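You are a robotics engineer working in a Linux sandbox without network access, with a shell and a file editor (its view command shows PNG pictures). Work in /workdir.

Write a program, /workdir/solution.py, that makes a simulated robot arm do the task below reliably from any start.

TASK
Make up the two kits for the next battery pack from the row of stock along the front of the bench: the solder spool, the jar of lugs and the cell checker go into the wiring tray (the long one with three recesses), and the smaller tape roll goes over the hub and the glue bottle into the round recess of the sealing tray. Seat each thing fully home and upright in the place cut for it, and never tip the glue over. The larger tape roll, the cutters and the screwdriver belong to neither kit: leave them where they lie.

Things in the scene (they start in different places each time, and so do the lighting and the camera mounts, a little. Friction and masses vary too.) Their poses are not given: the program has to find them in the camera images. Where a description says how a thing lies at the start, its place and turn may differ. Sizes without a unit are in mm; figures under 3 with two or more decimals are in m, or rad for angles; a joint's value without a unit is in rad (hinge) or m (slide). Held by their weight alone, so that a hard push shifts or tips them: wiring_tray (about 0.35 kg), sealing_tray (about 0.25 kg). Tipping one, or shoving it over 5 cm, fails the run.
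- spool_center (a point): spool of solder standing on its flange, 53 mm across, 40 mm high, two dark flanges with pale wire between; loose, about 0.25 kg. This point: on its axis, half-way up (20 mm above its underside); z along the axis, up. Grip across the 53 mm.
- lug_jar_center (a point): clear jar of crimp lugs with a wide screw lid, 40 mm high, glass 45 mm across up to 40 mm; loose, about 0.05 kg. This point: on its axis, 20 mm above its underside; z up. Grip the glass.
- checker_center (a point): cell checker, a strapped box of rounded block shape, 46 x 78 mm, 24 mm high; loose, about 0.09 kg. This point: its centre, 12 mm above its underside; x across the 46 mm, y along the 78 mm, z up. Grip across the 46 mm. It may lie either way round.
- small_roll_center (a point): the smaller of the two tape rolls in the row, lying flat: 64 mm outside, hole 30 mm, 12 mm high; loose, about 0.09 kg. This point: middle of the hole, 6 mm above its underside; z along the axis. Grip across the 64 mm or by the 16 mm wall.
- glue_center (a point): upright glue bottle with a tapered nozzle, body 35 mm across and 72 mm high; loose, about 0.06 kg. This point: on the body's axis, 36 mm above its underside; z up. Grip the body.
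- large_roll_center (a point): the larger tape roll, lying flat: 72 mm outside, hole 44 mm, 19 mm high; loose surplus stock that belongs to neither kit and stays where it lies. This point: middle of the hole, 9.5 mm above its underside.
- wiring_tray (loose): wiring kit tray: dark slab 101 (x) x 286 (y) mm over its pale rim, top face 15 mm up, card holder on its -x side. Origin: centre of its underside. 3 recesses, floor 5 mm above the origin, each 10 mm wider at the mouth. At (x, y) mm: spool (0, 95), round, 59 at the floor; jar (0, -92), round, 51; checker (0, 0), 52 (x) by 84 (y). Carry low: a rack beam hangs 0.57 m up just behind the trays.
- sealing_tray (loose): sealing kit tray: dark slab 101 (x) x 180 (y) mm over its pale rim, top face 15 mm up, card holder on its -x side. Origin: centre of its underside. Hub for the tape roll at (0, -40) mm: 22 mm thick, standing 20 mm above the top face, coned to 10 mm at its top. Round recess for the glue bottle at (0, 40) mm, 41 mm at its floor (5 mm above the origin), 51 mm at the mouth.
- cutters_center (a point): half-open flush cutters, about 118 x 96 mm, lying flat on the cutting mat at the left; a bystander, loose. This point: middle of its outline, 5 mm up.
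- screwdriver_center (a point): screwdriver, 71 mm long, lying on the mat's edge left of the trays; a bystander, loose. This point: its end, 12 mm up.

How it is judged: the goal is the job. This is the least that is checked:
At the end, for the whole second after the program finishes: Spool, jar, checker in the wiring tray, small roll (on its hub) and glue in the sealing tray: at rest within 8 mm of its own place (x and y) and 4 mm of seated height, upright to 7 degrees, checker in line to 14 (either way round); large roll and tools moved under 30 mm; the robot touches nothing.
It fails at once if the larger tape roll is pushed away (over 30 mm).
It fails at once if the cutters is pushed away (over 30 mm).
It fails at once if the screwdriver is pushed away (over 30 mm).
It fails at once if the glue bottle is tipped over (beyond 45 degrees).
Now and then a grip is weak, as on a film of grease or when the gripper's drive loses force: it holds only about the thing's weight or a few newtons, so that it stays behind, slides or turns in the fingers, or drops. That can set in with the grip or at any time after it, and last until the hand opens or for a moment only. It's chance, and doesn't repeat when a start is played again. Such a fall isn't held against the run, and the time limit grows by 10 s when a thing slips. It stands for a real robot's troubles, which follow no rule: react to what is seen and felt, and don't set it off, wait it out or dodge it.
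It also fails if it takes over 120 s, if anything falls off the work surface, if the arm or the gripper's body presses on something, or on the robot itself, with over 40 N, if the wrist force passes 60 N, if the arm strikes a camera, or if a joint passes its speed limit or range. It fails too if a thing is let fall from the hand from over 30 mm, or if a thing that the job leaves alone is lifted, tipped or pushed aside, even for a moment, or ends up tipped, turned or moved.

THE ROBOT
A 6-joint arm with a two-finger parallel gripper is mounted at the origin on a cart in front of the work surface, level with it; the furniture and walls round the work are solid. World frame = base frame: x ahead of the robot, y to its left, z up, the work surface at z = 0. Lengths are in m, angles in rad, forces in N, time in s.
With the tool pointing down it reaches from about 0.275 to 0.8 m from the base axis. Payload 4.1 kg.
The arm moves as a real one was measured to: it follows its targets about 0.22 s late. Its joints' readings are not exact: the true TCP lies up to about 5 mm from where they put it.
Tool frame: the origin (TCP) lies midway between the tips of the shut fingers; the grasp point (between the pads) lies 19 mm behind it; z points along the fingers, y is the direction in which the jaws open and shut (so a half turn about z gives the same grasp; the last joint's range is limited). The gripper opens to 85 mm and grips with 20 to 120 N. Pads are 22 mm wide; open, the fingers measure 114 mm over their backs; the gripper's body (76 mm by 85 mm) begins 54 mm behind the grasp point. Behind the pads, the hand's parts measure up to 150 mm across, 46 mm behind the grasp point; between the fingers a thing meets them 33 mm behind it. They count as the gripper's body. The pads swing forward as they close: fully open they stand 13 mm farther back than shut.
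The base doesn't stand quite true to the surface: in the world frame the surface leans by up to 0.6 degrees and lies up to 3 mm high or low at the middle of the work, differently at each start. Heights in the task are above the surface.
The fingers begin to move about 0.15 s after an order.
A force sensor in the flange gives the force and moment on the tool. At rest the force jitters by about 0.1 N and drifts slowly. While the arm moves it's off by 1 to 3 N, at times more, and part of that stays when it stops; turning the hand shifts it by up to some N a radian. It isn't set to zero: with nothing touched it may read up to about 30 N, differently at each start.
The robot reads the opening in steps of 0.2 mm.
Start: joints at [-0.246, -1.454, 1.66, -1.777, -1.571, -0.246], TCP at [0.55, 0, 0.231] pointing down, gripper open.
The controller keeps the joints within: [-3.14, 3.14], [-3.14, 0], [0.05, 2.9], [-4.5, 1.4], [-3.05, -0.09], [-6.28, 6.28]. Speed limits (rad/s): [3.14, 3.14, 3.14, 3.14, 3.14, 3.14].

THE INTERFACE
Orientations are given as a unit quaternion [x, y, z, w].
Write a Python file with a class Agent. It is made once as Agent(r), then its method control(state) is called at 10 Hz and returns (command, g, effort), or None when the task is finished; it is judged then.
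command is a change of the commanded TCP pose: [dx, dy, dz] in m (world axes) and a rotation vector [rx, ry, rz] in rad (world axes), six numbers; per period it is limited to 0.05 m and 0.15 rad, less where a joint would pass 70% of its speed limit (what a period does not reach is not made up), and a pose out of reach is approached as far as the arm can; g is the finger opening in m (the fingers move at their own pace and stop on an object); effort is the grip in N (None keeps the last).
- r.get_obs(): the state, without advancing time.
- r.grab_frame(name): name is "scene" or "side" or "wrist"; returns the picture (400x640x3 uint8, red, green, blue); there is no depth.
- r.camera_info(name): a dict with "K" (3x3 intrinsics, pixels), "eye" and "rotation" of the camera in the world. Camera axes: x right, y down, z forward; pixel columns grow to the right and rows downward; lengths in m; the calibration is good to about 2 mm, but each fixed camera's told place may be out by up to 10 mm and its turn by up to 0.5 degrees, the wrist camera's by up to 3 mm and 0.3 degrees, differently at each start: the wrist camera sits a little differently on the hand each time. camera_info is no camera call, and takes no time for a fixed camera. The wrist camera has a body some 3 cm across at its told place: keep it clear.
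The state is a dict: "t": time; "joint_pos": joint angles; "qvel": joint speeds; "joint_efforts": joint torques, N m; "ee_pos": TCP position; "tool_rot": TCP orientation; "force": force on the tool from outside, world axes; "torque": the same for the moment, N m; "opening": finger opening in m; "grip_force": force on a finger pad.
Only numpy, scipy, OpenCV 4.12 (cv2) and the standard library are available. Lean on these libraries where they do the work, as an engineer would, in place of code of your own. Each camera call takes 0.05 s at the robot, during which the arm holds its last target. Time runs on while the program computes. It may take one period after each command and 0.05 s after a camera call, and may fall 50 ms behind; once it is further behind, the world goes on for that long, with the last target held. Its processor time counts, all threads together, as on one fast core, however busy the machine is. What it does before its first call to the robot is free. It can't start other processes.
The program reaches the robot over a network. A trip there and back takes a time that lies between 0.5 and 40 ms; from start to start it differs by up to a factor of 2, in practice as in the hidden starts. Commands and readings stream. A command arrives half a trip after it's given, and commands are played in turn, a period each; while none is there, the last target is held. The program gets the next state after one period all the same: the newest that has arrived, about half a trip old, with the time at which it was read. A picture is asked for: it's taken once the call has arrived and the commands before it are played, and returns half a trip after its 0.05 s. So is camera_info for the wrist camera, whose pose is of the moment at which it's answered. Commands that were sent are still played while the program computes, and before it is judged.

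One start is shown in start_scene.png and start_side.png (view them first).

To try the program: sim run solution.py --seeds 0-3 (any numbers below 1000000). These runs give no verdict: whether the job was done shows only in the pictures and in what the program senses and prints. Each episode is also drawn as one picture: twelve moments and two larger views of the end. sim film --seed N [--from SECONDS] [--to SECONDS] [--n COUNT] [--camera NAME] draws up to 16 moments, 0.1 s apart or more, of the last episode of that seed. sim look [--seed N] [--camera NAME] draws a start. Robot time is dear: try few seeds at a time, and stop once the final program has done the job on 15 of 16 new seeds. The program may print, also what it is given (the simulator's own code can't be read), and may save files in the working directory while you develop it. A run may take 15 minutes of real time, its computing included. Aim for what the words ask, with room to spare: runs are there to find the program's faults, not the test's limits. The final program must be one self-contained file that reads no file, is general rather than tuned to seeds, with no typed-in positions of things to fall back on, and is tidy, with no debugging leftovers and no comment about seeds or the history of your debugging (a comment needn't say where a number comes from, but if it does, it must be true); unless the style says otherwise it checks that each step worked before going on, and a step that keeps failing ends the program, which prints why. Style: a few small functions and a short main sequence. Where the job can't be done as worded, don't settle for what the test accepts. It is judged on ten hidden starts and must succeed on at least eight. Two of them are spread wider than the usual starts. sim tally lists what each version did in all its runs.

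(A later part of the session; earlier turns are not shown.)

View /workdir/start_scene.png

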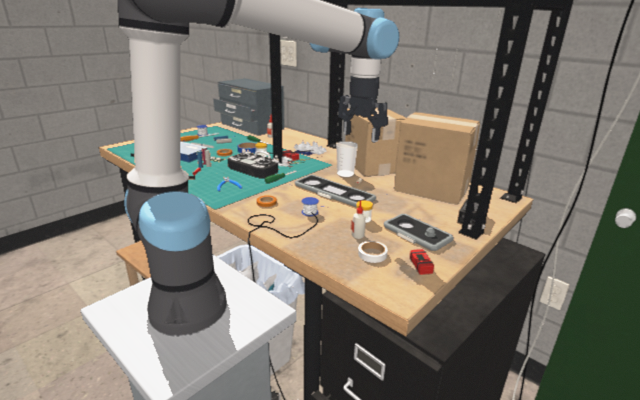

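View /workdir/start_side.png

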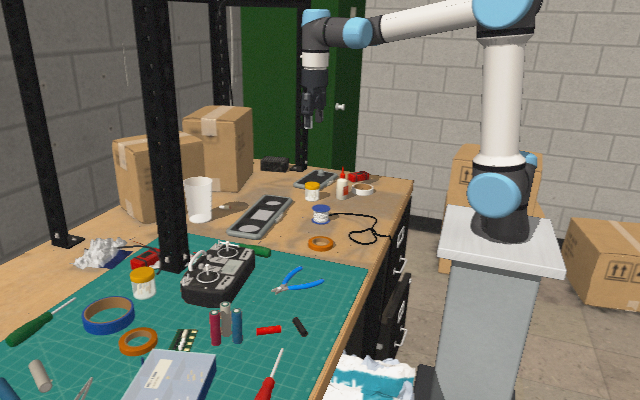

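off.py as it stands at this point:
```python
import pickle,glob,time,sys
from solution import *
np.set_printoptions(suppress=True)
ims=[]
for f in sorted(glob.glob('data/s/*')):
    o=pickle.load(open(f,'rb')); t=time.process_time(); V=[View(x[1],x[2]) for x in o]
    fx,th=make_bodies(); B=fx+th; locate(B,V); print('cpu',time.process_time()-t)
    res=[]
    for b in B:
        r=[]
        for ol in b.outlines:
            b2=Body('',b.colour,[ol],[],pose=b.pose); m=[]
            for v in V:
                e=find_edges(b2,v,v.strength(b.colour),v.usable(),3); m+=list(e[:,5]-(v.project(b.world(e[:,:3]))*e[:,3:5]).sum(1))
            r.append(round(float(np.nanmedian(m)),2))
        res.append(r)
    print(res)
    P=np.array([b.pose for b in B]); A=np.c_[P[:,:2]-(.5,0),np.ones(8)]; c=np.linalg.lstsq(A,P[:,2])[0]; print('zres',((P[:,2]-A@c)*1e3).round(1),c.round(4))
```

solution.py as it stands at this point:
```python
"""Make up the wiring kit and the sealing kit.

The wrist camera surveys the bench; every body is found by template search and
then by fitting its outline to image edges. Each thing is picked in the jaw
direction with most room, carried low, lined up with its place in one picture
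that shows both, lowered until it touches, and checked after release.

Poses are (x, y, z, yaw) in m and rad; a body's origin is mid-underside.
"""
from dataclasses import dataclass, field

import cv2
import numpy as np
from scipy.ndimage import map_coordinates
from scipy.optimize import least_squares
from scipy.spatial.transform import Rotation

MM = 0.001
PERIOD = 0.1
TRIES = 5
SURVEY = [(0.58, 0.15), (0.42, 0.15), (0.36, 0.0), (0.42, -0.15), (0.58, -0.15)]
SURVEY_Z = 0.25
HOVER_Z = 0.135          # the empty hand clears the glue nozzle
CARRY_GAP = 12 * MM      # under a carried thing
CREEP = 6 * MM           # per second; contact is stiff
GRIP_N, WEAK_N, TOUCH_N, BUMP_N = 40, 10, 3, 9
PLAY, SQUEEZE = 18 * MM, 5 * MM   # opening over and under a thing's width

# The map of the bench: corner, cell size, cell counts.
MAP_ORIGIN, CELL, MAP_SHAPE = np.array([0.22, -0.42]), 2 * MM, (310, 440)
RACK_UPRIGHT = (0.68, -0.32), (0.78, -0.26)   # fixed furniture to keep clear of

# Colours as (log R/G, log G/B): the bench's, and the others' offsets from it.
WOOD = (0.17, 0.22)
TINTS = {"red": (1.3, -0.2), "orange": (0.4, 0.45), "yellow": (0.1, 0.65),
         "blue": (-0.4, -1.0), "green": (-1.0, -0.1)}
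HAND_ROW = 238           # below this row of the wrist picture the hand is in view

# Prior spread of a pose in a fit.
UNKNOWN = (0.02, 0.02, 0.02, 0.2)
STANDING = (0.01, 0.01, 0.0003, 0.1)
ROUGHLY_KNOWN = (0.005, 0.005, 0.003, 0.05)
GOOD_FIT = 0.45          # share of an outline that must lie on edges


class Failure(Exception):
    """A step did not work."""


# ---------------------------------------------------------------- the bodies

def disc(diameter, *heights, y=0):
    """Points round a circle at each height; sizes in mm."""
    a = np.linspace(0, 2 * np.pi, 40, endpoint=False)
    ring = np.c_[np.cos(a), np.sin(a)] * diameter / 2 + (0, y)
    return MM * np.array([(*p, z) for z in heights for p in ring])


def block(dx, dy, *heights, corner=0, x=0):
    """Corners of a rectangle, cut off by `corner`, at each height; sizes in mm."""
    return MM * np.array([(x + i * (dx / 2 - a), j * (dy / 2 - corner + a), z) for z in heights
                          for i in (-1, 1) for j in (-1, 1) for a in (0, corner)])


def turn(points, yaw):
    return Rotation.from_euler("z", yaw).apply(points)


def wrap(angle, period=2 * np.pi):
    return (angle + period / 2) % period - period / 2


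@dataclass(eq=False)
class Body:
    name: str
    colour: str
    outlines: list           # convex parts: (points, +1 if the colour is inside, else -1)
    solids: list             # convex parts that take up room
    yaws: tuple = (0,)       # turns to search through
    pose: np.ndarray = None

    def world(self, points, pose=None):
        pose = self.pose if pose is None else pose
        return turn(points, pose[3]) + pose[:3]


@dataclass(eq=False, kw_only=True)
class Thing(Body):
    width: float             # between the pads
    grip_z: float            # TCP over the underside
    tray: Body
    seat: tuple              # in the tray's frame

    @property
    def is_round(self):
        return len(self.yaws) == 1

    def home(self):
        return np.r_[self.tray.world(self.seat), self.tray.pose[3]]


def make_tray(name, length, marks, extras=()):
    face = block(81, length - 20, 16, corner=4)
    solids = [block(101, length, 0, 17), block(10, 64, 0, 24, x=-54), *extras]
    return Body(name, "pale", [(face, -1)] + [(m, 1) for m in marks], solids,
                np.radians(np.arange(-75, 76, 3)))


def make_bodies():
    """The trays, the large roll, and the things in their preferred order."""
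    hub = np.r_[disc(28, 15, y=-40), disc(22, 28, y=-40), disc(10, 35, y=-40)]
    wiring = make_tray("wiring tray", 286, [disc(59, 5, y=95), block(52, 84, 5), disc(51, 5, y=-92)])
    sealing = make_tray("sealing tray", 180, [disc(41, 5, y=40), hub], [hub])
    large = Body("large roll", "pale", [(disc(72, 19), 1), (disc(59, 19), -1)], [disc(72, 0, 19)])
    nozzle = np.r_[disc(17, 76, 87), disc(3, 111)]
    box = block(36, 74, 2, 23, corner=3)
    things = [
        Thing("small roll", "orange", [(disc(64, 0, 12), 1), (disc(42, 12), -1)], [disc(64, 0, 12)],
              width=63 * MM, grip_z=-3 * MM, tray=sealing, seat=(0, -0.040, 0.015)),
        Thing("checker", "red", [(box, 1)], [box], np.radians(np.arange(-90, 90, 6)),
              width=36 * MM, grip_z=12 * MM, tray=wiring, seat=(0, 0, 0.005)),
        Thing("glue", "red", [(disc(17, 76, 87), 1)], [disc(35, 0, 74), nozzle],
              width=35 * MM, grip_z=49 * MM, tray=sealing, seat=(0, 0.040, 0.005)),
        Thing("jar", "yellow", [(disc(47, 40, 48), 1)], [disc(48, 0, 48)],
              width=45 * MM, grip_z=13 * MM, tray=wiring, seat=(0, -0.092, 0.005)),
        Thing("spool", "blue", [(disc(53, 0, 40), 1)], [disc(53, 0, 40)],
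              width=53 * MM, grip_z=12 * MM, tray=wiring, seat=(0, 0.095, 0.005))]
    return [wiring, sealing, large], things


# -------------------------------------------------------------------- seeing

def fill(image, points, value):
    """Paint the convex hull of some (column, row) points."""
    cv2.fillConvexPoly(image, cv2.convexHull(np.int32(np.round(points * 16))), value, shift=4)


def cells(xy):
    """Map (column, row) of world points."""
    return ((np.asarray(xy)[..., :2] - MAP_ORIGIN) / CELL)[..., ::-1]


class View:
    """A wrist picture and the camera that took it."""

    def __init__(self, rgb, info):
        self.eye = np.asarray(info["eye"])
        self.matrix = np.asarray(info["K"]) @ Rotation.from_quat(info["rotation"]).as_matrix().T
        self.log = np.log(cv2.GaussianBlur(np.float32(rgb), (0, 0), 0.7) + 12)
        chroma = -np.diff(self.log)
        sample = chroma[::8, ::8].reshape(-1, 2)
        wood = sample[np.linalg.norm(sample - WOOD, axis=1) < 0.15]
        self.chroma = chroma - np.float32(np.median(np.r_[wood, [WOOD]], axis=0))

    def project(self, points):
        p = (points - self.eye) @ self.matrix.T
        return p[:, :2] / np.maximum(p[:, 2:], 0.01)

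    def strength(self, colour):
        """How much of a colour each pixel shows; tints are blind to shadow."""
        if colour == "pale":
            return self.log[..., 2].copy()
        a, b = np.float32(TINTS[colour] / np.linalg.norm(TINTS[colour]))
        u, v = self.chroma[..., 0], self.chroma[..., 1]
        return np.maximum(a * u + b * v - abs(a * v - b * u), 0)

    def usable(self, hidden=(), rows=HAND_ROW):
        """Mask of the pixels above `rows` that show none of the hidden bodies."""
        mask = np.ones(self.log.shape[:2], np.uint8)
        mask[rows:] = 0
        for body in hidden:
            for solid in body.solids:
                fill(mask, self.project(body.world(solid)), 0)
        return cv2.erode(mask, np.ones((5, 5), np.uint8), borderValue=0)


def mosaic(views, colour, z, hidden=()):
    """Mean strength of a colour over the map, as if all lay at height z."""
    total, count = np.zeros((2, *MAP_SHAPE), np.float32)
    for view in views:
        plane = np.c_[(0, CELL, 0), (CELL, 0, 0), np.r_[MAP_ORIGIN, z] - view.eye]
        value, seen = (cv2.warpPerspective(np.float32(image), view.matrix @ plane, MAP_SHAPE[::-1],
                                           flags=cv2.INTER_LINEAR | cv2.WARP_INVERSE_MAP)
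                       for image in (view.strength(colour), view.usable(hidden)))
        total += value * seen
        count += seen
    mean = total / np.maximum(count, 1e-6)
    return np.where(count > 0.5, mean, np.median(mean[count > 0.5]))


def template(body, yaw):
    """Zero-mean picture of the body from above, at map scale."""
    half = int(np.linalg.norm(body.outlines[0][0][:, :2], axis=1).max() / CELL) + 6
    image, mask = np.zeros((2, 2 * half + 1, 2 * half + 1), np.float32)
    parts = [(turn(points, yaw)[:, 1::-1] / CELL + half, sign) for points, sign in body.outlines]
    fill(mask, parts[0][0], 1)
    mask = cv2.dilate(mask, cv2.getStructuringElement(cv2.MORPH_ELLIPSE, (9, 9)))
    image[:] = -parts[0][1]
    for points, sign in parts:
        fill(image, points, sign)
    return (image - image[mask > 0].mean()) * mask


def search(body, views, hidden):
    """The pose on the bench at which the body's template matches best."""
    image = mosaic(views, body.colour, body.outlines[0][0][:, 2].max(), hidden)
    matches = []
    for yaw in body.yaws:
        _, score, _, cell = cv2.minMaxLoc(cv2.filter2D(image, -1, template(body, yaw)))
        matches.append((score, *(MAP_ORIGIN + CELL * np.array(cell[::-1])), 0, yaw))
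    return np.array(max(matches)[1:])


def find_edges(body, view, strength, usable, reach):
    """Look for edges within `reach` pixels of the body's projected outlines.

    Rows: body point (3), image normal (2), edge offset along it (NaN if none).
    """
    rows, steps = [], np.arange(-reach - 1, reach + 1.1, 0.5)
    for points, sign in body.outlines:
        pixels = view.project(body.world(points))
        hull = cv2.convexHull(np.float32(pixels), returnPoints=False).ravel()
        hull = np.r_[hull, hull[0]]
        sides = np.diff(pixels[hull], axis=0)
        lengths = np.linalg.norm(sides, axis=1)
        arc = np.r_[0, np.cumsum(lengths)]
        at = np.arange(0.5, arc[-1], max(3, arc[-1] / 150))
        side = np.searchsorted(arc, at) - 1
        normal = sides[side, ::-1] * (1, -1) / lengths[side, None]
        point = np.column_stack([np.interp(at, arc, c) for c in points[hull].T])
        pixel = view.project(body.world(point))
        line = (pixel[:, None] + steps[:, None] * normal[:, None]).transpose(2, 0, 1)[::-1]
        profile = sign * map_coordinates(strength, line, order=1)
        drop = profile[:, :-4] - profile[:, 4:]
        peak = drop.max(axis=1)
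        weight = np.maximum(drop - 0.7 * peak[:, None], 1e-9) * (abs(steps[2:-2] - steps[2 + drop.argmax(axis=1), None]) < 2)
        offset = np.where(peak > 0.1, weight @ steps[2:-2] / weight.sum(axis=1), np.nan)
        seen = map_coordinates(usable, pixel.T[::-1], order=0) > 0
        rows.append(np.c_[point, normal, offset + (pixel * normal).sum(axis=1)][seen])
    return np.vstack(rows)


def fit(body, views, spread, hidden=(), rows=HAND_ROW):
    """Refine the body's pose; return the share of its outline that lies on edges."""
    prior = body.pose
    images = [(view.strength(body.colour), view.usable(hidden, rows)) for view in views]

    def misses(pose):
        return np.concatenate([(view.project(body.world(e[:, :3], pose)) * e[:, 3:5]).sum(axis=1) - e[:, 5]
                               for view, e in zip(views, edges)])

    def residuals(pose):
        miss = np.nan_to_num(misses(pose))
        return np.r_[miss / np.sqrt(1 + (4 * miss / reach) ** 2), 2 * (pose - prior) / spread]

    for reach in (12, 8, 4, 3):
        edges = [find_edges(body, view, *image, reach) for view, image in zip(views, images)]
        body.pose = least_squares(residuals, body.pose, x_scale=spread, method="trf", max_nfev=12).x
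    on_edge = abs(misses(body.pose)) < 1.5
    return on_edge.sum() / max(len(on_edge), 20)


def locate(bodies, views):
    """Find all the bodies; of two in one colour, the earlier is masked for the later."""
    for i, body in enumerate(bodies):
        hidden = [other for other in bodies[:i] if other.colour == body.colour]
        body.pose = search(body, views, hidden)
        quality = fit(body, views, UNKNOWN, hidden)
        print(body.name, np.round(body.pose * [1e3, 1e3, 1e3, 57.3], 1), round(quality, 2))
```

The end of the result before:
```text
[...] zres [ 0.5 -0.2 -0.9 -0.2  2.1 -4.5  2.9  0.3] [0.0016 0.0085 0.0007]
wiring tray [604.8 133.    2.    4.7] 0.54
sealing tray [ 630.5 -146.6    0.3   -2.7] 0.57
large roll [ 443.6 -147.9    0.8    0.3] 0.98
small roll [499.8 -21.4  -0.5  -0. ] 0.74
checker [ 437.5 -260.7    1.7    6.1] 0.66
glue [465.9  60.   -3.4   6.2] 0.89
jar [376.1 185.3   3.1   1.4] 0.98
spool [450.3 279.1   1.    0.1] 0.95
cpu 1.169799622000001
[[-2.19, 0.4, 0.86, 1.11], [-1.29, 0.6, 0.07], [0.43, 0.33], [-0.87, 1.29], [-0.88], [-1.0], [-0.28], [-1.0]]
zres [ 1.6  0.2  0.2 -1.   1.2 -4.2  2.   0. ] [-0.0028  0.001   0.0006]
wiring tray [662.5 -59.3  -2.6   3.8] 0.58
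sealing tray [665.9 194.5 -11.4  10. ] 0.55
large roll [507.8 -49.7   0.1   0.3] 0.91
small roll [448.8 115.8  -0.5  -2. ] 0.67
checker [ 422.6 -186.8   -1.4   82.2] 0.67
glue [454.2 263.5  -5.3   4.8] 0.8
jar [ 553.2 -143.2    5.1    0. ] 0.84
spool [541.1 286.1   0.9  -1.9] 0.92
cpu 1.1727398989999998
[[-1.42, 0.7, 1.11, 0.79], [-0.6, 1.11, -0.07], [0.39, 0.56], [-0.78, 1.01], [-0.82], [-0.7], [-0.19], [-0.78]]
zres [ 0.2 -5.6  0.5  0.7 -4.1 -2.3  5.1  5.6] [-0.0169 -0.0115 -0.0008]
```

```bash
cd /workdir; python3 - <<'E'
s=open('solution.py').read()
s=s.replace("""        self.log = np.log(cv2.GaussianBlur(np.float32(rgb), (0, 0), 0.7) + 12)
        chroma = -np.diff(self.log)
""","""        self.rgb = cv2.GaussianBlur(np.float32(rgb), (0, 0), 0.7) + 12
        chroma = -np.diff(np.log(self.rgb))
""").replace("return self.log[..., 2].copy()","return self.rgb[..., 2] / 160").replace("self.log.shape","self.rgb.shape")
s=s.replace("cv2.filter2D(image, -1, template(body, yaw)))","cv2.filter2D(image, -1, template(body, yaw))[:, :last])").replace("    matches = []\n","    last = int((MAT_Y - MAP_ORIGIN[1]) / CELL)\n    matches = []\n")
s=s.replace("RACK_UP","MAT_Y = 0.37             # the search ends here: look-alikes lie beyond\nRACK_UP",1)
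open('solution.py','w').write(s)
E
cat > cal.py <<'E'
import pickle,glob,io,contextlib
from solution import *
np.set_printoptions(suppress=True,precision=2,linewidth=200)
out={}
for f in sorted(glob.glob('data/s/*')):
    o=pickle.load(open(f,'rb')); V=[View(x[1],x[2]) for x in o]
    fx,th=make_bodies(); B=fx+th
    with contextlib.redirect_stdout(io.StringIO()): locate(B,V)
    rec={}
    for b in B:
        for k,ol in enumerate(b.outlines):
            b2=Body('',b.colour,[ol],[],pose=b.pose.copy()); p=np.r_[b.pose,0]
            for it in range(3):
                b2.pose=p[:4]; E=[find_edges(b2,v,v.strength(b.colour),v.usable(),5) for v in V]
                fn=lambda p:np.r_[np.nan_to_num(np.concatenate([(v.project(b.world(e[:,:3],p[:4]))*e[:,3:5]).sum(1)+p[4]-e[:,5] for v,e in zip(V,E)])),(p[3]-b.pose[3])*10]
                p=least_squares(fn,p,loss='cauchy',f_scale=.7,x_scale=[.001,.001,.001,.01,1]).x
            rec[b.name,k]=p
    ref=[('wiring tray',1),('wiring tray',2),('wiring tray',3),('sealing tray',1),('large roll',0),('small roll',0),('spool',0)]
    P=np.array([rec[k] for k in ref]); c=np.linalg.lstsq(np.c_[P[:,:2],np.ones(7)],P[:,2])[0]
    for k,p in rec.items(): out.setdefault(k,[]).append([(p[2]-c@[p[0],p[1],1])*1e3,p[4]])
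for k,v in out.items():
    v=np.array(v); print(k,'dz',np.median(v[:,0]).round(1),v[:,0].round(1),'grow',np.median(v[:,1]).round(2),v[:,1].std().round(2))
E
python3 cal.py
```

```text
('wiring tray', 0) dz -1.6 [-1.7 -0.6 -1.6 -1.7 -1.6 -1.7 -0.7 -1.6 -1.5] grow -1.55 0.31
('wiring tray', 1) dz 0.6 [ 1.   0.9  0.5  1.6  0.6  0.9  0.6 -0.2 -0.3] grow 0.09 0.09
('wiring tray', 2) dz -0.2 [-0.1 -0.2 -0.  -1.   0.  -0.6 -0.8 -0.5 -0.1] grow 0.3 0.06
('wiring tray', 3) dz -0.4 [-0.4 -1.1 -0.4 -0.9 -0.4 -1.2 -1.3  0.1  0.5] grow 0.09 0.09
('sealing tray', 0) dz -1.7 [-2.7 -1.  -1.7 -0.2 -1.9 -1.  -2.3 -1.3 -2.7] grow -1.62 0.12
('sealing tray', 1) dz 0.4 [-0.4  0.4  0.5  0.3 -0.2  1.3  0.8  0.4  0.5] grow 0.1 0.23
('sealing tray', 2) dz -0.7 [-1.1 -0.2 -0.5 -0.7 -2.2 -0.7 -1.3 -0.1 -1.2] grow -0.34 0.13
('large roll', 0) dz -0.6 [-0.6 -0.2 -0.9 -0.5 -0.4 -0.7 -0.7 -0.5 -0.9] grow 0.24 0.12
('large roll', 1) dz -0.2 [ 0.3  0.2 -1.  -0.2  2.2 -0.3  0.2 -0.3 -0.8] grow 0.88 0.12
('small roll', 0) dz 0.4 [ 0.4 -0.3  0.6 -0.1 -0.3 -0.   1.6  0.5  1.2] grow -1.05 0.12
('small roll', 1) dz -0.0 [ 0.3 -0.4  0.3 -0.2 -1.3 -0.   1.1  0.6 -0.3] grow 1.39 0.18
('checker', 0) dz 0.7 [ 0.4  0.7 -0.2  2.2 -1.4  0.8  1.3  0.7  0. ] grow -1.06 0.09
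('glue', 0) dz -4.2 [-2.5 -1.9 -3.9 -4.2 -4.3 -5.  -4.4 -4.1 -5.7] grow -1.02 0.12
('jar', 0) dz 3.2 [3.9 4.2 3.5 1.6 1.4 3.2 2.8 2.8 3.7] grow -0.3 0.12
('spool', 0) dz 0.3 [ 0.3  0.4 -0.3  0.6  0.7  0.4 -0.2  0.2 -0.9] grow -0.87 0.19
```

```bash
cd /workdir; python3 - <<'E'
s=open('solution.py').read()
s=s.replace("block(81, length - 20, 16, corner=4)","block(77, length - 24, 14.5, corner=3)").replace("disc(59, 19)","disc(61, 19)").replace("disc(42, 12)","disc(43, 12)")
s=s.replace("disc(17, 76, 87)","disc(17, 72, 83)").replace("disc(47, 40, 48)","disc(48, 42, 51)").replace("disc(48, 0, 48)","disc(48, 0, 51)").replace("disc(28, 15","disc(27, 15")
s=s.replace("Rows: body point (3), image normal (2), edge offset along it (NaN if none).","Rows: body point (3), image normal (2), the edge's place along it (NaN if none), sign.")
s=s.replace("offset + (pixel * normal).sum(axis=1)][seen]","offset + (pixel * normal).sum(axis=1), sign + 0 * at][seen]")
s=s[:s.index("def fit(")]+'''def fit(body, views, spread, hidden=(), rows=HAND_ROW):
    """Refine the body's pose; return the share of its outline that lies on edges.

    Blur shifts colour edges by about a pixel: that shift is fitted as well.
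    """
    guess = prior = np.r_[body.pose, 0 if body.colour == "pale" else -0.8]
    spread = np.r_[spread, 0.3]
    images = [(view.strength(body.colour), view.usable(hidden, rows)) for view in views]

    def misses(x):
        return np.concatenate([(view.project(body.world(e[:, :3], x)) * e[:, 3:5]).sum(axis=1)
                               - e[:, 5] + x[4] * e[:, 6] for view, e in zip(views, edges)])

    def residuals(x):
        miss = np.nan_to_num(misses(x))
        return np.r_[miss / np.hypot(1, 3 * miss / reach), 1.5 * (x - prior) / spread]

    for reach in (14, 8, 4, 3):
        edges = [find_edges(body, view, *image, reach) for view, image in zip(views, images)]
        guess = least_squares(residuals, guess, x_scale=spread, max_nfev=12).x
        body.pose = guess[:4]
    on_edge = abs(misses(guess)) < 1.5
    return on_edge.sum() / max(len(on_edge), 20)


def locate(bodies, views):
    """Find all the bodies; of two in one colour, the earlier is masked for the later."""
    for i, body in enumerate(bodies):
        hidden = [other for other in bodies[:i] if other.colour == body.colour]
        body.pose = search(body, views, hidden)
        body.found = fit(body, views, UNKNOWN, hidden) > GOOD_FIT


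def is_home(thing):
    """Whether a thing, as last seen, sits in its place."""
    error = thing.pose - thing.home()
    in_line = thing.is_round or abs(wrap(error[3], np.pi)) < np.radians(5)
    return thing.found and np.hypot(*error[:2]) < 5.5 * MM and error[2] < 3.5 * MM and in_line


# ------------------------------------------------------------------ planning

def height_map(fixed, bodies):
    """Height of everything on the bench, cell by cell."""
    heights = fixed.copy()
    for body in bodies:
        for solid in body.solids:
            points, layer = body.world(solid), np.zeros_like(heights)
            fill(layer, cells(points), points[:, 2].max())
            np.maximum(heights, layer, out=heights)
    return heights


def read_map(image, xy):
    return map_coordinates(image, np.moveaxis(cells(xy)[..., ::-1], -1, 0), order=1, mode="nearest")


def best_yaw(heights, tcp, opening, yaws, near):
    """The hand yaw with room to spare that is closest to `near`, and that room."""
    jaw = opening / MM
    parts = [(block(24, jaw + 29, 0), 0), (block(40, jaw + 55, 0), 38), (block(44, 150, 0), 58),
             (block(78, 87, 0), 68), (block(36, 70, 0, x=65), 122)]
    room = np.full(len(yaws), AMPLE)
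    for corners, lift in parts:
        blocked = heights > tcp[2] + lift * MM
        gap = (distance_transform_edt(~blocked) - distance_transform_edt(blocked)) * CELL
        grid = np.mgrid[-1:1:9j, -1:1:21j].reshape(2, -1).T * np.ptp(corners[:, :2], axis=0) / 2
        points = np.c_[grid, np.zeros(len(grid))] + corners.mean(axis=0)
        room = np.minimum(room, [read_map(gap, turn(points, yaw) + tcp).min() for yaw in yaws])
    best = np.argmax(room - 2 * MM * abs(yaws - near) - 1 * MM * abs(yaws))
    return yaws[best], room[best]


def plan_hand(thing, pose, heights, near):
    """Hand pose for gripping or setting down a thing at `pose`, and the room round it."""
    if thing.is_round:
        yaws = np.radians(np.arange(-100, 101, 10))
    else:
        yaws = wrap(pose[3] + np.pi / 2 + np.array([0, np.pi]))
    tcp = pose[:3] + (0, 0, thing.grip_z)
    floor = pose[2] + thing.tips_z - 2 * MM
    yaw, room = best_yaw(heights, np.r_[tcp[:2], floor], thing.width + PLAY, yaws, near)
    return np.r_[tcp, yaw], room


def curve(start, via, goal, s):
    return (1 - s) ** 2 * start + 2 * s * (1 - s) * via + s ** 2 * goal


def plan_carry(thing, heights, start, goal):
    """A short curve that lets the thing travel low: its middle point and the underside's height."""
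    def spread(radius):
        size = 2 * round(radius / CELL) + 1
        return cv2.dilate(heights, cv2.getStructuringElement(cv2.MORPH_ELLIPSE, (size, size)))

    reach = max(np.hypot(*thing.solids[0][:, :2].T).max(), thing.width / 2 + 15 * MM)
    needed = np.maximum(spread(reach + 8 * MM), spread(85 * MM) - thing.grip_z - 55 * MM)
    vias = (start + goal) / 2 + np.mgrid[-0.3:0.3:21j, -0.3:0.3:21j].reshape(2, -1).T
    paths = curve(start, vias[:, None], goal, np.linspace(0, 1, 60)[:, None])
    tops = read_map(needed, paths).max(axis=1)
    lengths = np.linalg.norm(np.diff(paths, axis=1), axis=2).sum(axis=1)
    low, high = np.minimum(CARRY_AREA[0], np.minimum(start, goal)), np.maximum(CARRY_AREA[1], np.maximum(start, goal))
    outside = ((paths < low - MM) | (paths > high + MM)).any(axis=(1, 2))
    best = np.argmin(lengths + 8 * tops + 10 * outside)
    return vias[best], tops[best] + CARRY_GAP


# -------------------------------------------------------------------- acting

class Arm:
    """Moves of the downward-pointing hand, as generators of control commands."""

    def __init__(self, robot):
        self.robot, self.state = robot, robot.get_obs()
        self.target, self.opening = self.pose, 0.085

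    @property
    def pose(self):
        x_axis = Rotation.from_quat(self.state["tool_rot"]).apply((1, 0, 0))
        return np.r_[self.state["ee_pos"], np.arctan2(x_axis[1], x_axis[0])]

    @property
    def lift_force(self):
        return self.state["force"][2]

    def step(self, target):
        change, self.target = target - self.target, np.array(target)
        yield np.r_[change[:3], 0, 0, change[3]], self.opening, GRIP_N

    def wait(self, seconds):
        for _ in range(round(seconds / PERIOD)):
            yield from self.step(self.target)

    def move(self, goal, speed=0.3, via=None, stop=lambda: False):
        """Move smoothly; if `stop` fires, halt on the spot and return False."""
        start, goal = self.target, np.array(goal)
        middle = (start + goal) / 2
        if via is not None:
            middle[:2] = via
        path = curve(start, middle, goal, np.linspace(0, 1, 50)[:, None])
        arc = np.r_[0, np.cumsum(np.linalg.norm(np.diff(path, axis=0) / (speed, speed, speed, 1.2), axis=1) + 1e-9)]
        t = np.linspace(0, 1, int(1.5 * arc[-1] / PERIOD) + 4)[1:]
        for s in np.interp(t * t * (3 - 2 * t) * arc[-1], arc, np.linspace(0, 1, 50)):
            yield from self.step(curve(start, middle, goal, s))
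            if stop():
                here = self.pose
                yield from self.step(np.r_[here[:2], max(here[2], self.target[2]), self.target[3]])
                return False
        return True

    def move_z(self, z, **options):
        return (yield from self.move(np.r_[self.target[:2], z, self.target[3]], **options))

    def descend(self, z, speed):
        """Go down through what should be free air."""
        rest = self.lift_force
        if not (yield from self.move_z(z, speed=speed, stop=lambda: self.lift_force - rest > BUMP_N)):
            yield from self.step(self.target + (0, 0, 5 * MM, 0))
            raise Failure("met something on the way down")
        yield from self.wait(0.2)

    def touch(self, lowest):
        """Creep down to contact and back off it; return the height of contact, or None."""
        rest = self.lift_force
        while self.target[2] > lowest:
            yield from self.step(self.target - (0, 0, CREEP * PERIOD, 0))
            if self.lift_force - rest > TOUCH_N:
                z = self.pose[2]
                yield from self.step(np.r_[self.target[:2], z + 2 * MM, self.target[3]])
                yield from self.step(np.r_[self.target[:2], z + 0.5 * MM, self.target[3]])
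                return z
        return None

    def set_jaws(self, opening, seconds):
        self.opening = min(opening, 0.085)
        yield from self.wait(seconds)

    def look(self):
        """Let the arm come to rest and take a wrist picture."""
        for _ in range(10):
            if np.abs(self.state["qvel"]).max() < 0.012 and np.linalg.norm(self.pose[:3] - self.target[:3]) < MM:
                break
            yield from self.wait(PERIOD)
        view = View(self.robot.grab_frame("wrist"), self.robot.camera_info("wrist"))
        yield from self.wait(PERIOD)
        return view


class Agent:
    def __init__(self, r):
        self.fixtures, self.things = make_bodies()
        self.arm = Arm(r)
        self.program = self.run()

    def control(self, state):
        self.arm.state = state
        return next(self.program, None)

    def heights(self, without):
        return height_map(self.fixed, [b for b in self.fixtures + self.things if b is not without])

    def others(self, thing):
        return [other for other in self.things if other is not thing]

    def survey(self):
        """Find everything; return the things that are not yet in their places."""
        views = [(yield from self.arm.look())]
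        for x, y in SURVEY[::1 if self.arm.target[1] > -0.01 else -1]:
            yield from self.arm.move((x, y, SURVEY_Z, 0), speed=0.35)
            views.append((yield from self.arm.look()))
        locate(self.fixtures + self.things, views)
        self.fixed = np.float32(mosaic(views, "green", 0) > 0.3) * np.float32(25 * MM)
        fill(self.fixed, cells(RACK_UPRIGHT), 1.0)
        return [thing for thing in self.things if not is_home(thing)]

    def room_for(self, thing):
        heights = self.heights(without=thing)
        return plan_hand(thing, thing.pose, heights, self.arm.target[3])[1]

    def pick(self, thing):
        """Grip a thing where it stands."""
        arm, heights = self.arm, self.heights(without=thing)
        hand, _ = plan_hand(thing, thing.pose, heights, arm.target[3])
        arm.opening = min(thing.width + PLAY, 0.085)
        yield from arm.move(np.r_[hand[:2], HOVER_Z, hand[3]])
        if fit(thing, [(yield from arm.look())], STANDING, rows=300) < GOOD_FIT:
            raise Lost("it is not where it was seen")
        hand, room = plan_hand(thing, thing.pose, heights, hand[3])
        yield from arm.move(np.r_[hand[:2], min(HOVER_Z, thing.top + 15 * MM), hand[3]])
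        if thing.tips_z < 5 * MM:
            yield from arm.descend(hand[2] - PAD_SWING + 6 * MM, 0.1)
            floor = yield from arm.touch(hand[2] - PAD_SWING - 8 * MM)
            if floor is None:
                raise Lost("felt nothing under it")
            yield from arm.move_z(floor + PAD_SWING)
        else:
            yield from arm.descend(hand[2], 0.12)
        yield from arm.set_jaws(thing.width - SQUEEZE, 0.5)
        view = yield from arm.look()
        if self.grip_is_weak():
            raise Failure("the grip is weak or empty")
        if fit(thing, [view], STANDING, rows=330) < GOOD_FIT:
            raise Lost("it does not look right between the fingers")
        self.in_hand = relative(thing.pose, arm.pose)

    def grip_is_weak(self):
        return self.arm.state["grip_force"] < WEAK_N

    def is_dropped(self, thing):
        return self.arm.state["opening"] < thing.width - SQUEEZE + MM

    def inspect(self, thing):
        """Measure the held thing again; return the picture and whether it has stayed put."""
        view = yield from self.arm.look()
        thing.pose = expected = absolute(self.in_hand, self.arm.pose)
        if self.is_dropped(thing):
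            raise Lost("it slipped out of the hand")
        seen = fit(thing, [view], ROUGHLY_KNOWN, rows=330) > GOOD_FIT
        steady = seen and np.linalg.norm((thing.pose - expected)[:3]) < 3 * MM
        if steady or not seen:
            thing.pose = expected
        self.in_hand = relative(thing.pose, self.arm.pose)
        return view, steady

    def set_down(self, thing, floor, steady):
        """Lower the held thing until it touches; return how far above `floor` that was."""
        z = floor - self.in_hand[2]
        if steady:
            yield from self.arm.descend(z + 5 * MM, 0.06)
        contact = yield from self.arm.touch(z - 6 * MM)
        thing.pose = absolute(self.in_hand, self.arm.pose)
        thing.pose[2] = floor
        return np.inf if contact is None else contact - z

    def carry(self, thing):
        """Bring the held thing over its place, or put it down if the grip gives way."""
        arm, heights, floor = self.arm, self.heights(without=thing), thing.pose[2]
        hand, _ = plan_hand(thing, thing.home(), heights, arm.target[3])
        via, z = plan_carry(thing, heights, arm.target[:2], hand[:2])
        hand[2] = z - self.in_hand[2]
        yield from arm.move_z(hand[2], speed=0.12, stop=self.grip_is_weak)
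        if not self.is_dropped(thing):
            _, steady = yield from self.inspect(thing)
            if steady and not self.grip_is_weak():
                yield from arm.move(hand, speed=0.22, via=via, stop=lambda: self.is_dropped(thing))
                return
            yield from self.set_down(thing, floor, steady)
        raise Failure("it slipped on lifting")

    def place(self, thing):
        """Line the held thing up with its place and seat it."""
        arm = self.arm
        view, steady = yield from self.inspect(thing)
        if fit(thing.tray, [view], TRAY_SEEN_BEFORE, hidden=self.things) < GOOD_FIT:
            print(f"{thing.tray.name}: poorly seen")
        home = thing.home()
        yaw = arm.target[3] + (0 if thing.is_round else wrap(home[3] - thing.pose[3], np.pi))
        xy = home[:2] - turn(self.in_hand[:3], yaw)[:2]
        yield from arm.move(np.r_[xy, arm.target[2], yaw])
        return (yield from self.set_down(thing, home[2], steady))

    def release(self, thing):
        """Open the fingers just clear of the thing and rise."""
        yield from self.arm.set_jaws(max(self.arm.opening, thing.width + 12 * MM), 0.4)
        yield from self.arm.move_z(max(self.arm.target[2], HOVER_Z), speed=0.22)

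    def transfer(self, thing):
        """Move one thing to its place and check it there."""
        yield from self.pick(thing)
        yield from self.carry(thing)
        proud = yield from self.place(thing)
        yield from self.release(thing)
        view = yield from self.arm.look()
        fit(thing.tray, [view], TRAY_SEEN_BEFORE, hidden=self.things)
        thing.pose[2] = thing.home()[2]
        thing.found = fit(thing, [view], STANDING, rows=300) > GOOD_FIT
        if abs(proud) > 4 * MM or not is_home(thing):
            raise Lost("it may not be seated")

    def run(self):
        todo = yield from self.survey()
        failures = Counter()
        while todo:
            missing = [body.name for body in self.fixtures + todo if not body.found]
            if missing:
                return print("Stopped: cannot find, or not upright:", ", ".join(missing))
            thing = max(todo, key=self.room_for)
            try:
                yield from self.transfer(thing)
                todo.remove(thing)
            except Failure as why:
                print(f"{thing.name}: {why}")
                yield from self.release(thing)
                failures[thing] += 1
                if failures[thing] == TRIES:
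                    return print(f"Stopped: {thing.name} failed {TRIES} times.")
                if isinstance(why, Lost):
                    todo = yield from self.survey()
        print("Both kits are made up.")
'''
s=s.replace("from dataclasses import dataclass, field","from collections import Counter\nfrom dataclasses import dataclass").replace("import map_coordinates","import distance_transform_edt, map_coordinates")
s=s.replace('''    """A step did not work."""
''','''    """A step did not work."""


class Lost(Failure):
    """A step did not work, and the bench must be surveyed again."""
''')
s=s.replace("RACK_UPRIGHT = (0.68, -0.32), (0.78, -0.26)   # fixed furniture to keep clear of","RACK_UPRIGHT = [(x, y) for x in (0.69, 0.78) for y in (-0.32, -0.26)]   # fixed furniture\nCARRY_AREA = (0.34, -0.28), (0.68, 0.29)")
s=s.replace("\n# The map of","AMPLE = 15 * MM          # room round the hand beyond which more is no better\nPAD_SWING = 8 * MM       # from open fingers touching the bench to a low grip\n\n# The map of")
s=s.replace("GOOD_FIT =","TRAY_SEEN_BEFORE = (0.005, 0.005, 0.0005, 0.02)\nGOOD_FIT =")
s=s.replace("    pose: np.ndarray = None\n","    pose: np.ndarray = None\n    found: bool = False\n")
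s=s.replace("    grip_z: float            # TCP over the underside\n","    tips_z: float            # finger tips over the underside\n")
s=s.replace("grip_z=-3 * MM","tips_z=2.5 * MM").replace("36 * MM, grip_z=12","36 * MM, tips_z=13").replace("grip_z=49","tips_z=50").replace("grip_z=13","tips_z=16").replace("grip_z=12","tips_z=16")
s=s.replace('''    def home(self):''','''    @property
    def grip_z(self):
        """TCP over the underside: the tips draw back as the jaws open."""
        return self.tips_z - 13 * MM * (self.width / 0.085) ** 2.8

    @property
    def top(self):
        return self.pose[2] + self.solids[-1][:, 2].max()

    def home(self):''')
s=s.replace('''@dataclass(eq=False)
class Body''','''def relative(pose, frame):
    return np.r_[turn(pose[:3] - frame[:3], -frame[3]), pose[3] - frame[3]]


def absolute(pose, frame):
    return np.r_[turn(pose[:3], frame[3]) + frame[:3], pose[3] + frame[3]]


@dataclass(eq=False)
class Body''')
open('solution.py','w').write(s)
E
cat > dbg.txt <<'E'

# ---- development logging
import pickle,time,os
np.set_printoptions(precision=1,suppress=True,linewidth=200)
_S=np.array([1e3,1e3,1e3,57.3]); _A={}; _id=time.time_ns(); _frames=[]
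_fit=fit
def fit(body,views,spread,*a,**k):
    p=body.pose.copy(); q=_fit(body,views,spread,*a,**k)
    print('  %.1f fit'%_A['arm'].state['t'],body.name,body.pose*_S,'d',(body.pose-p)*_S,'q %.2f'%q,'#%d'%(len(_frames)-1)); return q
_vi=View.__init__
def _v(s,rgb,info):
    _vi(s,rgb,info); _frames.append(('wrist',rgb,info,_A['arm'].state))
View.__init__=_v
_ph=plan_carry
def plan_carry(*a):
    r=_ph(*a); print('  carry via',r[0]*1e3,'z %.0f'%(r[1]*1e3)); return r
_sd=Agent.set_down
def _s(s,t,f,st):
    r=yield from _sd(s,t,f,st); print('  %.1f set_down steady'%s.arm.state['t'],st,'proud %.1f'%(r*1e3),'in_hand',s.in_hand*_S,'yaw %.0f'%(s.arm.target[3]*57.3)); return r
Agent.set_down=_s
_pk=Agent.pick
def _p(s,t):
    print('%.1f PICK'%s.arm.state['t'],t.name,'room %.1f'%(s.room_for(t)*1e3)); yield from _pk(s,t)
    print('  grip %.1f %.1f'%(s.arm.state['opening']*1e3,s.arm.state['grip_force']),s.in_hand*_S,'yaw %.0f'%(s.arm.target[3]*57.3))
Agent.pick=_p
_c=Agent.control
def _cc(s,st):
    _A['arm']=s.arm
    if s.arm.opening<st['opening']+.001 and 0<st['grip_force']<15 and abs(st['opening']-_A.get('o',0))<.002: print('  %.1f weak %.1f %.1f z %.1f'%(st['t'],st['grip_force'],st['opening']*1e3,st['ee_pos'][2]*1e3))
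    _A['o']=st['opening']
    r=_c(s,st)
    if r is None:
        pickle.dump(_frames,open('data/r/%d.pkl'%_id,'wb')); print('saved',_id)
    return r
Agent.control=_cc
E
mkdir -p data/r; cat > dev.sh <<'E'
cat solution.py dbg.txt > dev.py; sim run dev.py --seeds $1
E
cat > off.py <<'E'
import pickle,glob,time,sys
import solution as S
from solution import *
np.set_printoptions(suppress=True,precision=1,linewidth=200)
_f=S.fit; Q=[]
def f2(*a,**k): q=_f(*a,**k); Q.append(round(float(q),2)); return q
S.fit=f2; ims=[]
for f in sorted(glob.glob('data/s/*')):
    o=pickle.load(open(f,'rb')); t=time.process_time(); V=[View(x[1],x[2]) for x in o]; Q.clear()
    fx,th=make_bodies(); B=fx+th; locate(B,V); t1=time.process_time()
    P=np.array([b.pose for b in B]); A=np.c_[P[:,:2]-(.5,0),np.ones(8)]; c=np.linalg.lstsq(A,P[:,2])[0]; print(Q,'zres',((P[:,2]-A@c)*1e3).round(1),'cpu %.1f'%(t1-t))
    fixed=np.float32(mosaic(V,"green",0)>.3)*np.float32(.025); fill(fixed,cells(RACK_UPRIGHT),1.)
    im=cv2.cvtColor(np.uint8(np.sqrt(height_map(fixed,B).clip(0,.12)/.12)*255),cv2.COLOR_GRAY2BGR)
    for b in th:
        H=height_map(fixed,[x for x in B if x is not b]); h,r=plan_hand(b,b.pose,H,0); h2,r2=plan_hand(b,b.home(),H,h[3]); via,z=plan_carry(b,H,h[:2],h2[:2])
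        print('   ',b.name,'%.0f %.1f | %.0f %.1f | %.0f'%(h[3]*57.3,r*1e3,h2[3]*57.3,r2*1e3,z*1e3),end='')
        cv2.polylines(im,[np.int32(cells(curve(h[:2],via,h2[:2],np.linspace(0,1,20)[:,None])))],False,(0,0,255))
        for x in(h,h2): cv2.polylines(im,[cv2.convexHull(np.int32(cells(turn(block(24,b.width*1e3+47,0),x[3])+x[:3])))],True,(0,255,0))
    print(' cpu %.1f'%(time.process_time()-t1)); ims.append(im[::-1,::-1])
cv2.imwrite('m.png',np.vstack([np.hstack(ims[i:i+3]) for i in(0,3,6)]))
E
python3 off.py
```

View /workdir/m.png

```text
[0.95, 0.94, 0.88, 0.99, 0.88, 0.98, 0.98, 0.91] zres [ 0.6 -0.2 -0.8  0.  -0.2  0.4  0.4 -0.3] cpu 1.3
    small roll 0 15.0 | 30 -52.0 | 51    checker -10 13.7 | -89 -56.0 | 38    glue 0 15.0 | 0 15.0 | 40    jar 0 15.0 | 0 15.0 | 31    spool 30 15.0 | 30 15.0 | 35 cpu 0.6
[0.98, 0.97, 1.0, 1.0, 0.92, 0.93, 0.99, 0.95] zres [ 0.2 -0.3 -0.5 -1.  -0.1  0.9  0.9 -0.1] cpu 1.2
    small roll 50 -326.0 | 40 -51.8 | 69    checker -71 15.0 | -95 -55.7 | 38    glue 0 15.0 | 0 15.0 | 35    jar 0 15.0 | 0 15.0 | 31    spool -10 15.0 | -10 15.0 | 31 cpu 0.6
[0.96, 0.93, 0.9, 0.95, 0.89, 0.7, 0.91, 0.94] zres [ 0.3  0.4 -0.9  0.2 -0.1 -0.3  0.4  0. ] cpu 1.3
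    small roll 0 15.0 | -40 -52.2 | 49    checker 20 15.0 | 97 -56.0 | 34    glue 0 15.0 | 0 15.0 | 38    jar 0 15.0 | 0 15.0 | 30    spool 30 15.0 | 30 15.0 | 38 cpu 0.6
[0.84, 0.84, 0.93, 0.97, 0.8, 0.67, 0.93, 0.87] zres [-0.2 -0.3 -0.4  0.4  1.4 -0.4 -0.4 -0.1] cpu 1.3
    small roll 0 14.8 | 40 -51.9 | 48    checker 24 15.0 | 85 -55.9 | 58    glue 0 15.0 | 0 15.0 | 30    jar 0 15.0 | 0 15.0 | 31    spool 0 15.0 | 0 15.0 | 31 cpu 0.6
[0.98, 0.99, 0.99, 1.0, 0.92, 0.91, 0.98, 0.97] zres [ 0.8  0.5 -0.1 -0.5 -0.6 -0.7  0.   0.6] cpu 1.2
    small roll 50 -268.7 | 50 -51.6 | 47    checker -87 15.0 | -93 -55.9 | 28    glue 0 15.0 | 0 15.0 | 29    jar 0 15.0 | 0 15.0 | 27    spool 0 15.0 | 0 15.0 | 27 cpu 0.5
[0.94, 0.87, 1.0, 0.95, 0.91, 0.71, 0.86, 0.95] zres [-0.   0.6 -0.5 -0.2  0.5 -0.6  0.1  0.2] cpu 1.2
    small roll 0 15.0 | -40 -52.2 | 52    checker -4 15.0 | -91 -56.0 | 39    glue 0 15.0 | 0 15.0 | 34    jar 0 15.0 | 0 15.0 | 41    spool 0 15.0 | 0 15.0 | 35 cpu 0.5
[0.79, 0.82, 1.0, 0.87, 0.81, 0.72, 1.0, 0.91] zres [-0.6 -0.1 -1.   0.5  1.2 -0.1  0.2 -0.1] cpu 1.2
    small roll 0 15.0 | -30 -51.7 | 53    checker 42 15.0 | 87 -55.8 | 39    glue 0 15.0 | 0 15.0 | 35    jar 0 15.0 | 0 15.0 | 42    spool 0 15.0 | 0 15.0 | 32 cpu 0.5
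[0.99, 0.99, 0.98, 1.0, 0.94, 0.97, 0.97, 0.94] zres [ 0.1 -0.1 -0.5  0.2  0.4 -0.2  0.   0.1] cpu 1.2
    small roll -40 15.0 | -40 -52.2 | 72    checker -84 15.0 | -86 -55.8 | 38    glue 0 15.0 | 0 15.0 | 31    jar 0 15.0 | 0 15.0 | 38    spool 40 14.8 | 40 15.0 | 31 cpu 0.5
[0.98, 0.92, 0.99, 0.88, 0.93, 0.98, 0.9, 0.94] zres [-0.1 -0.  -0.8  1.  -0.2 -0.6  0.6  0.1] cpu 1.3
    small roll 0 15.0 | -20 -51.8 | 49    checker -8 15.0 | -86 -55.7 | 38    glue 0 15.0 | 0 15.0 | 38    jar 0 15.0 | 0 15.0 | 31    spool 50 10.7 | 50 15.0 | 55 cpu 0.6
```

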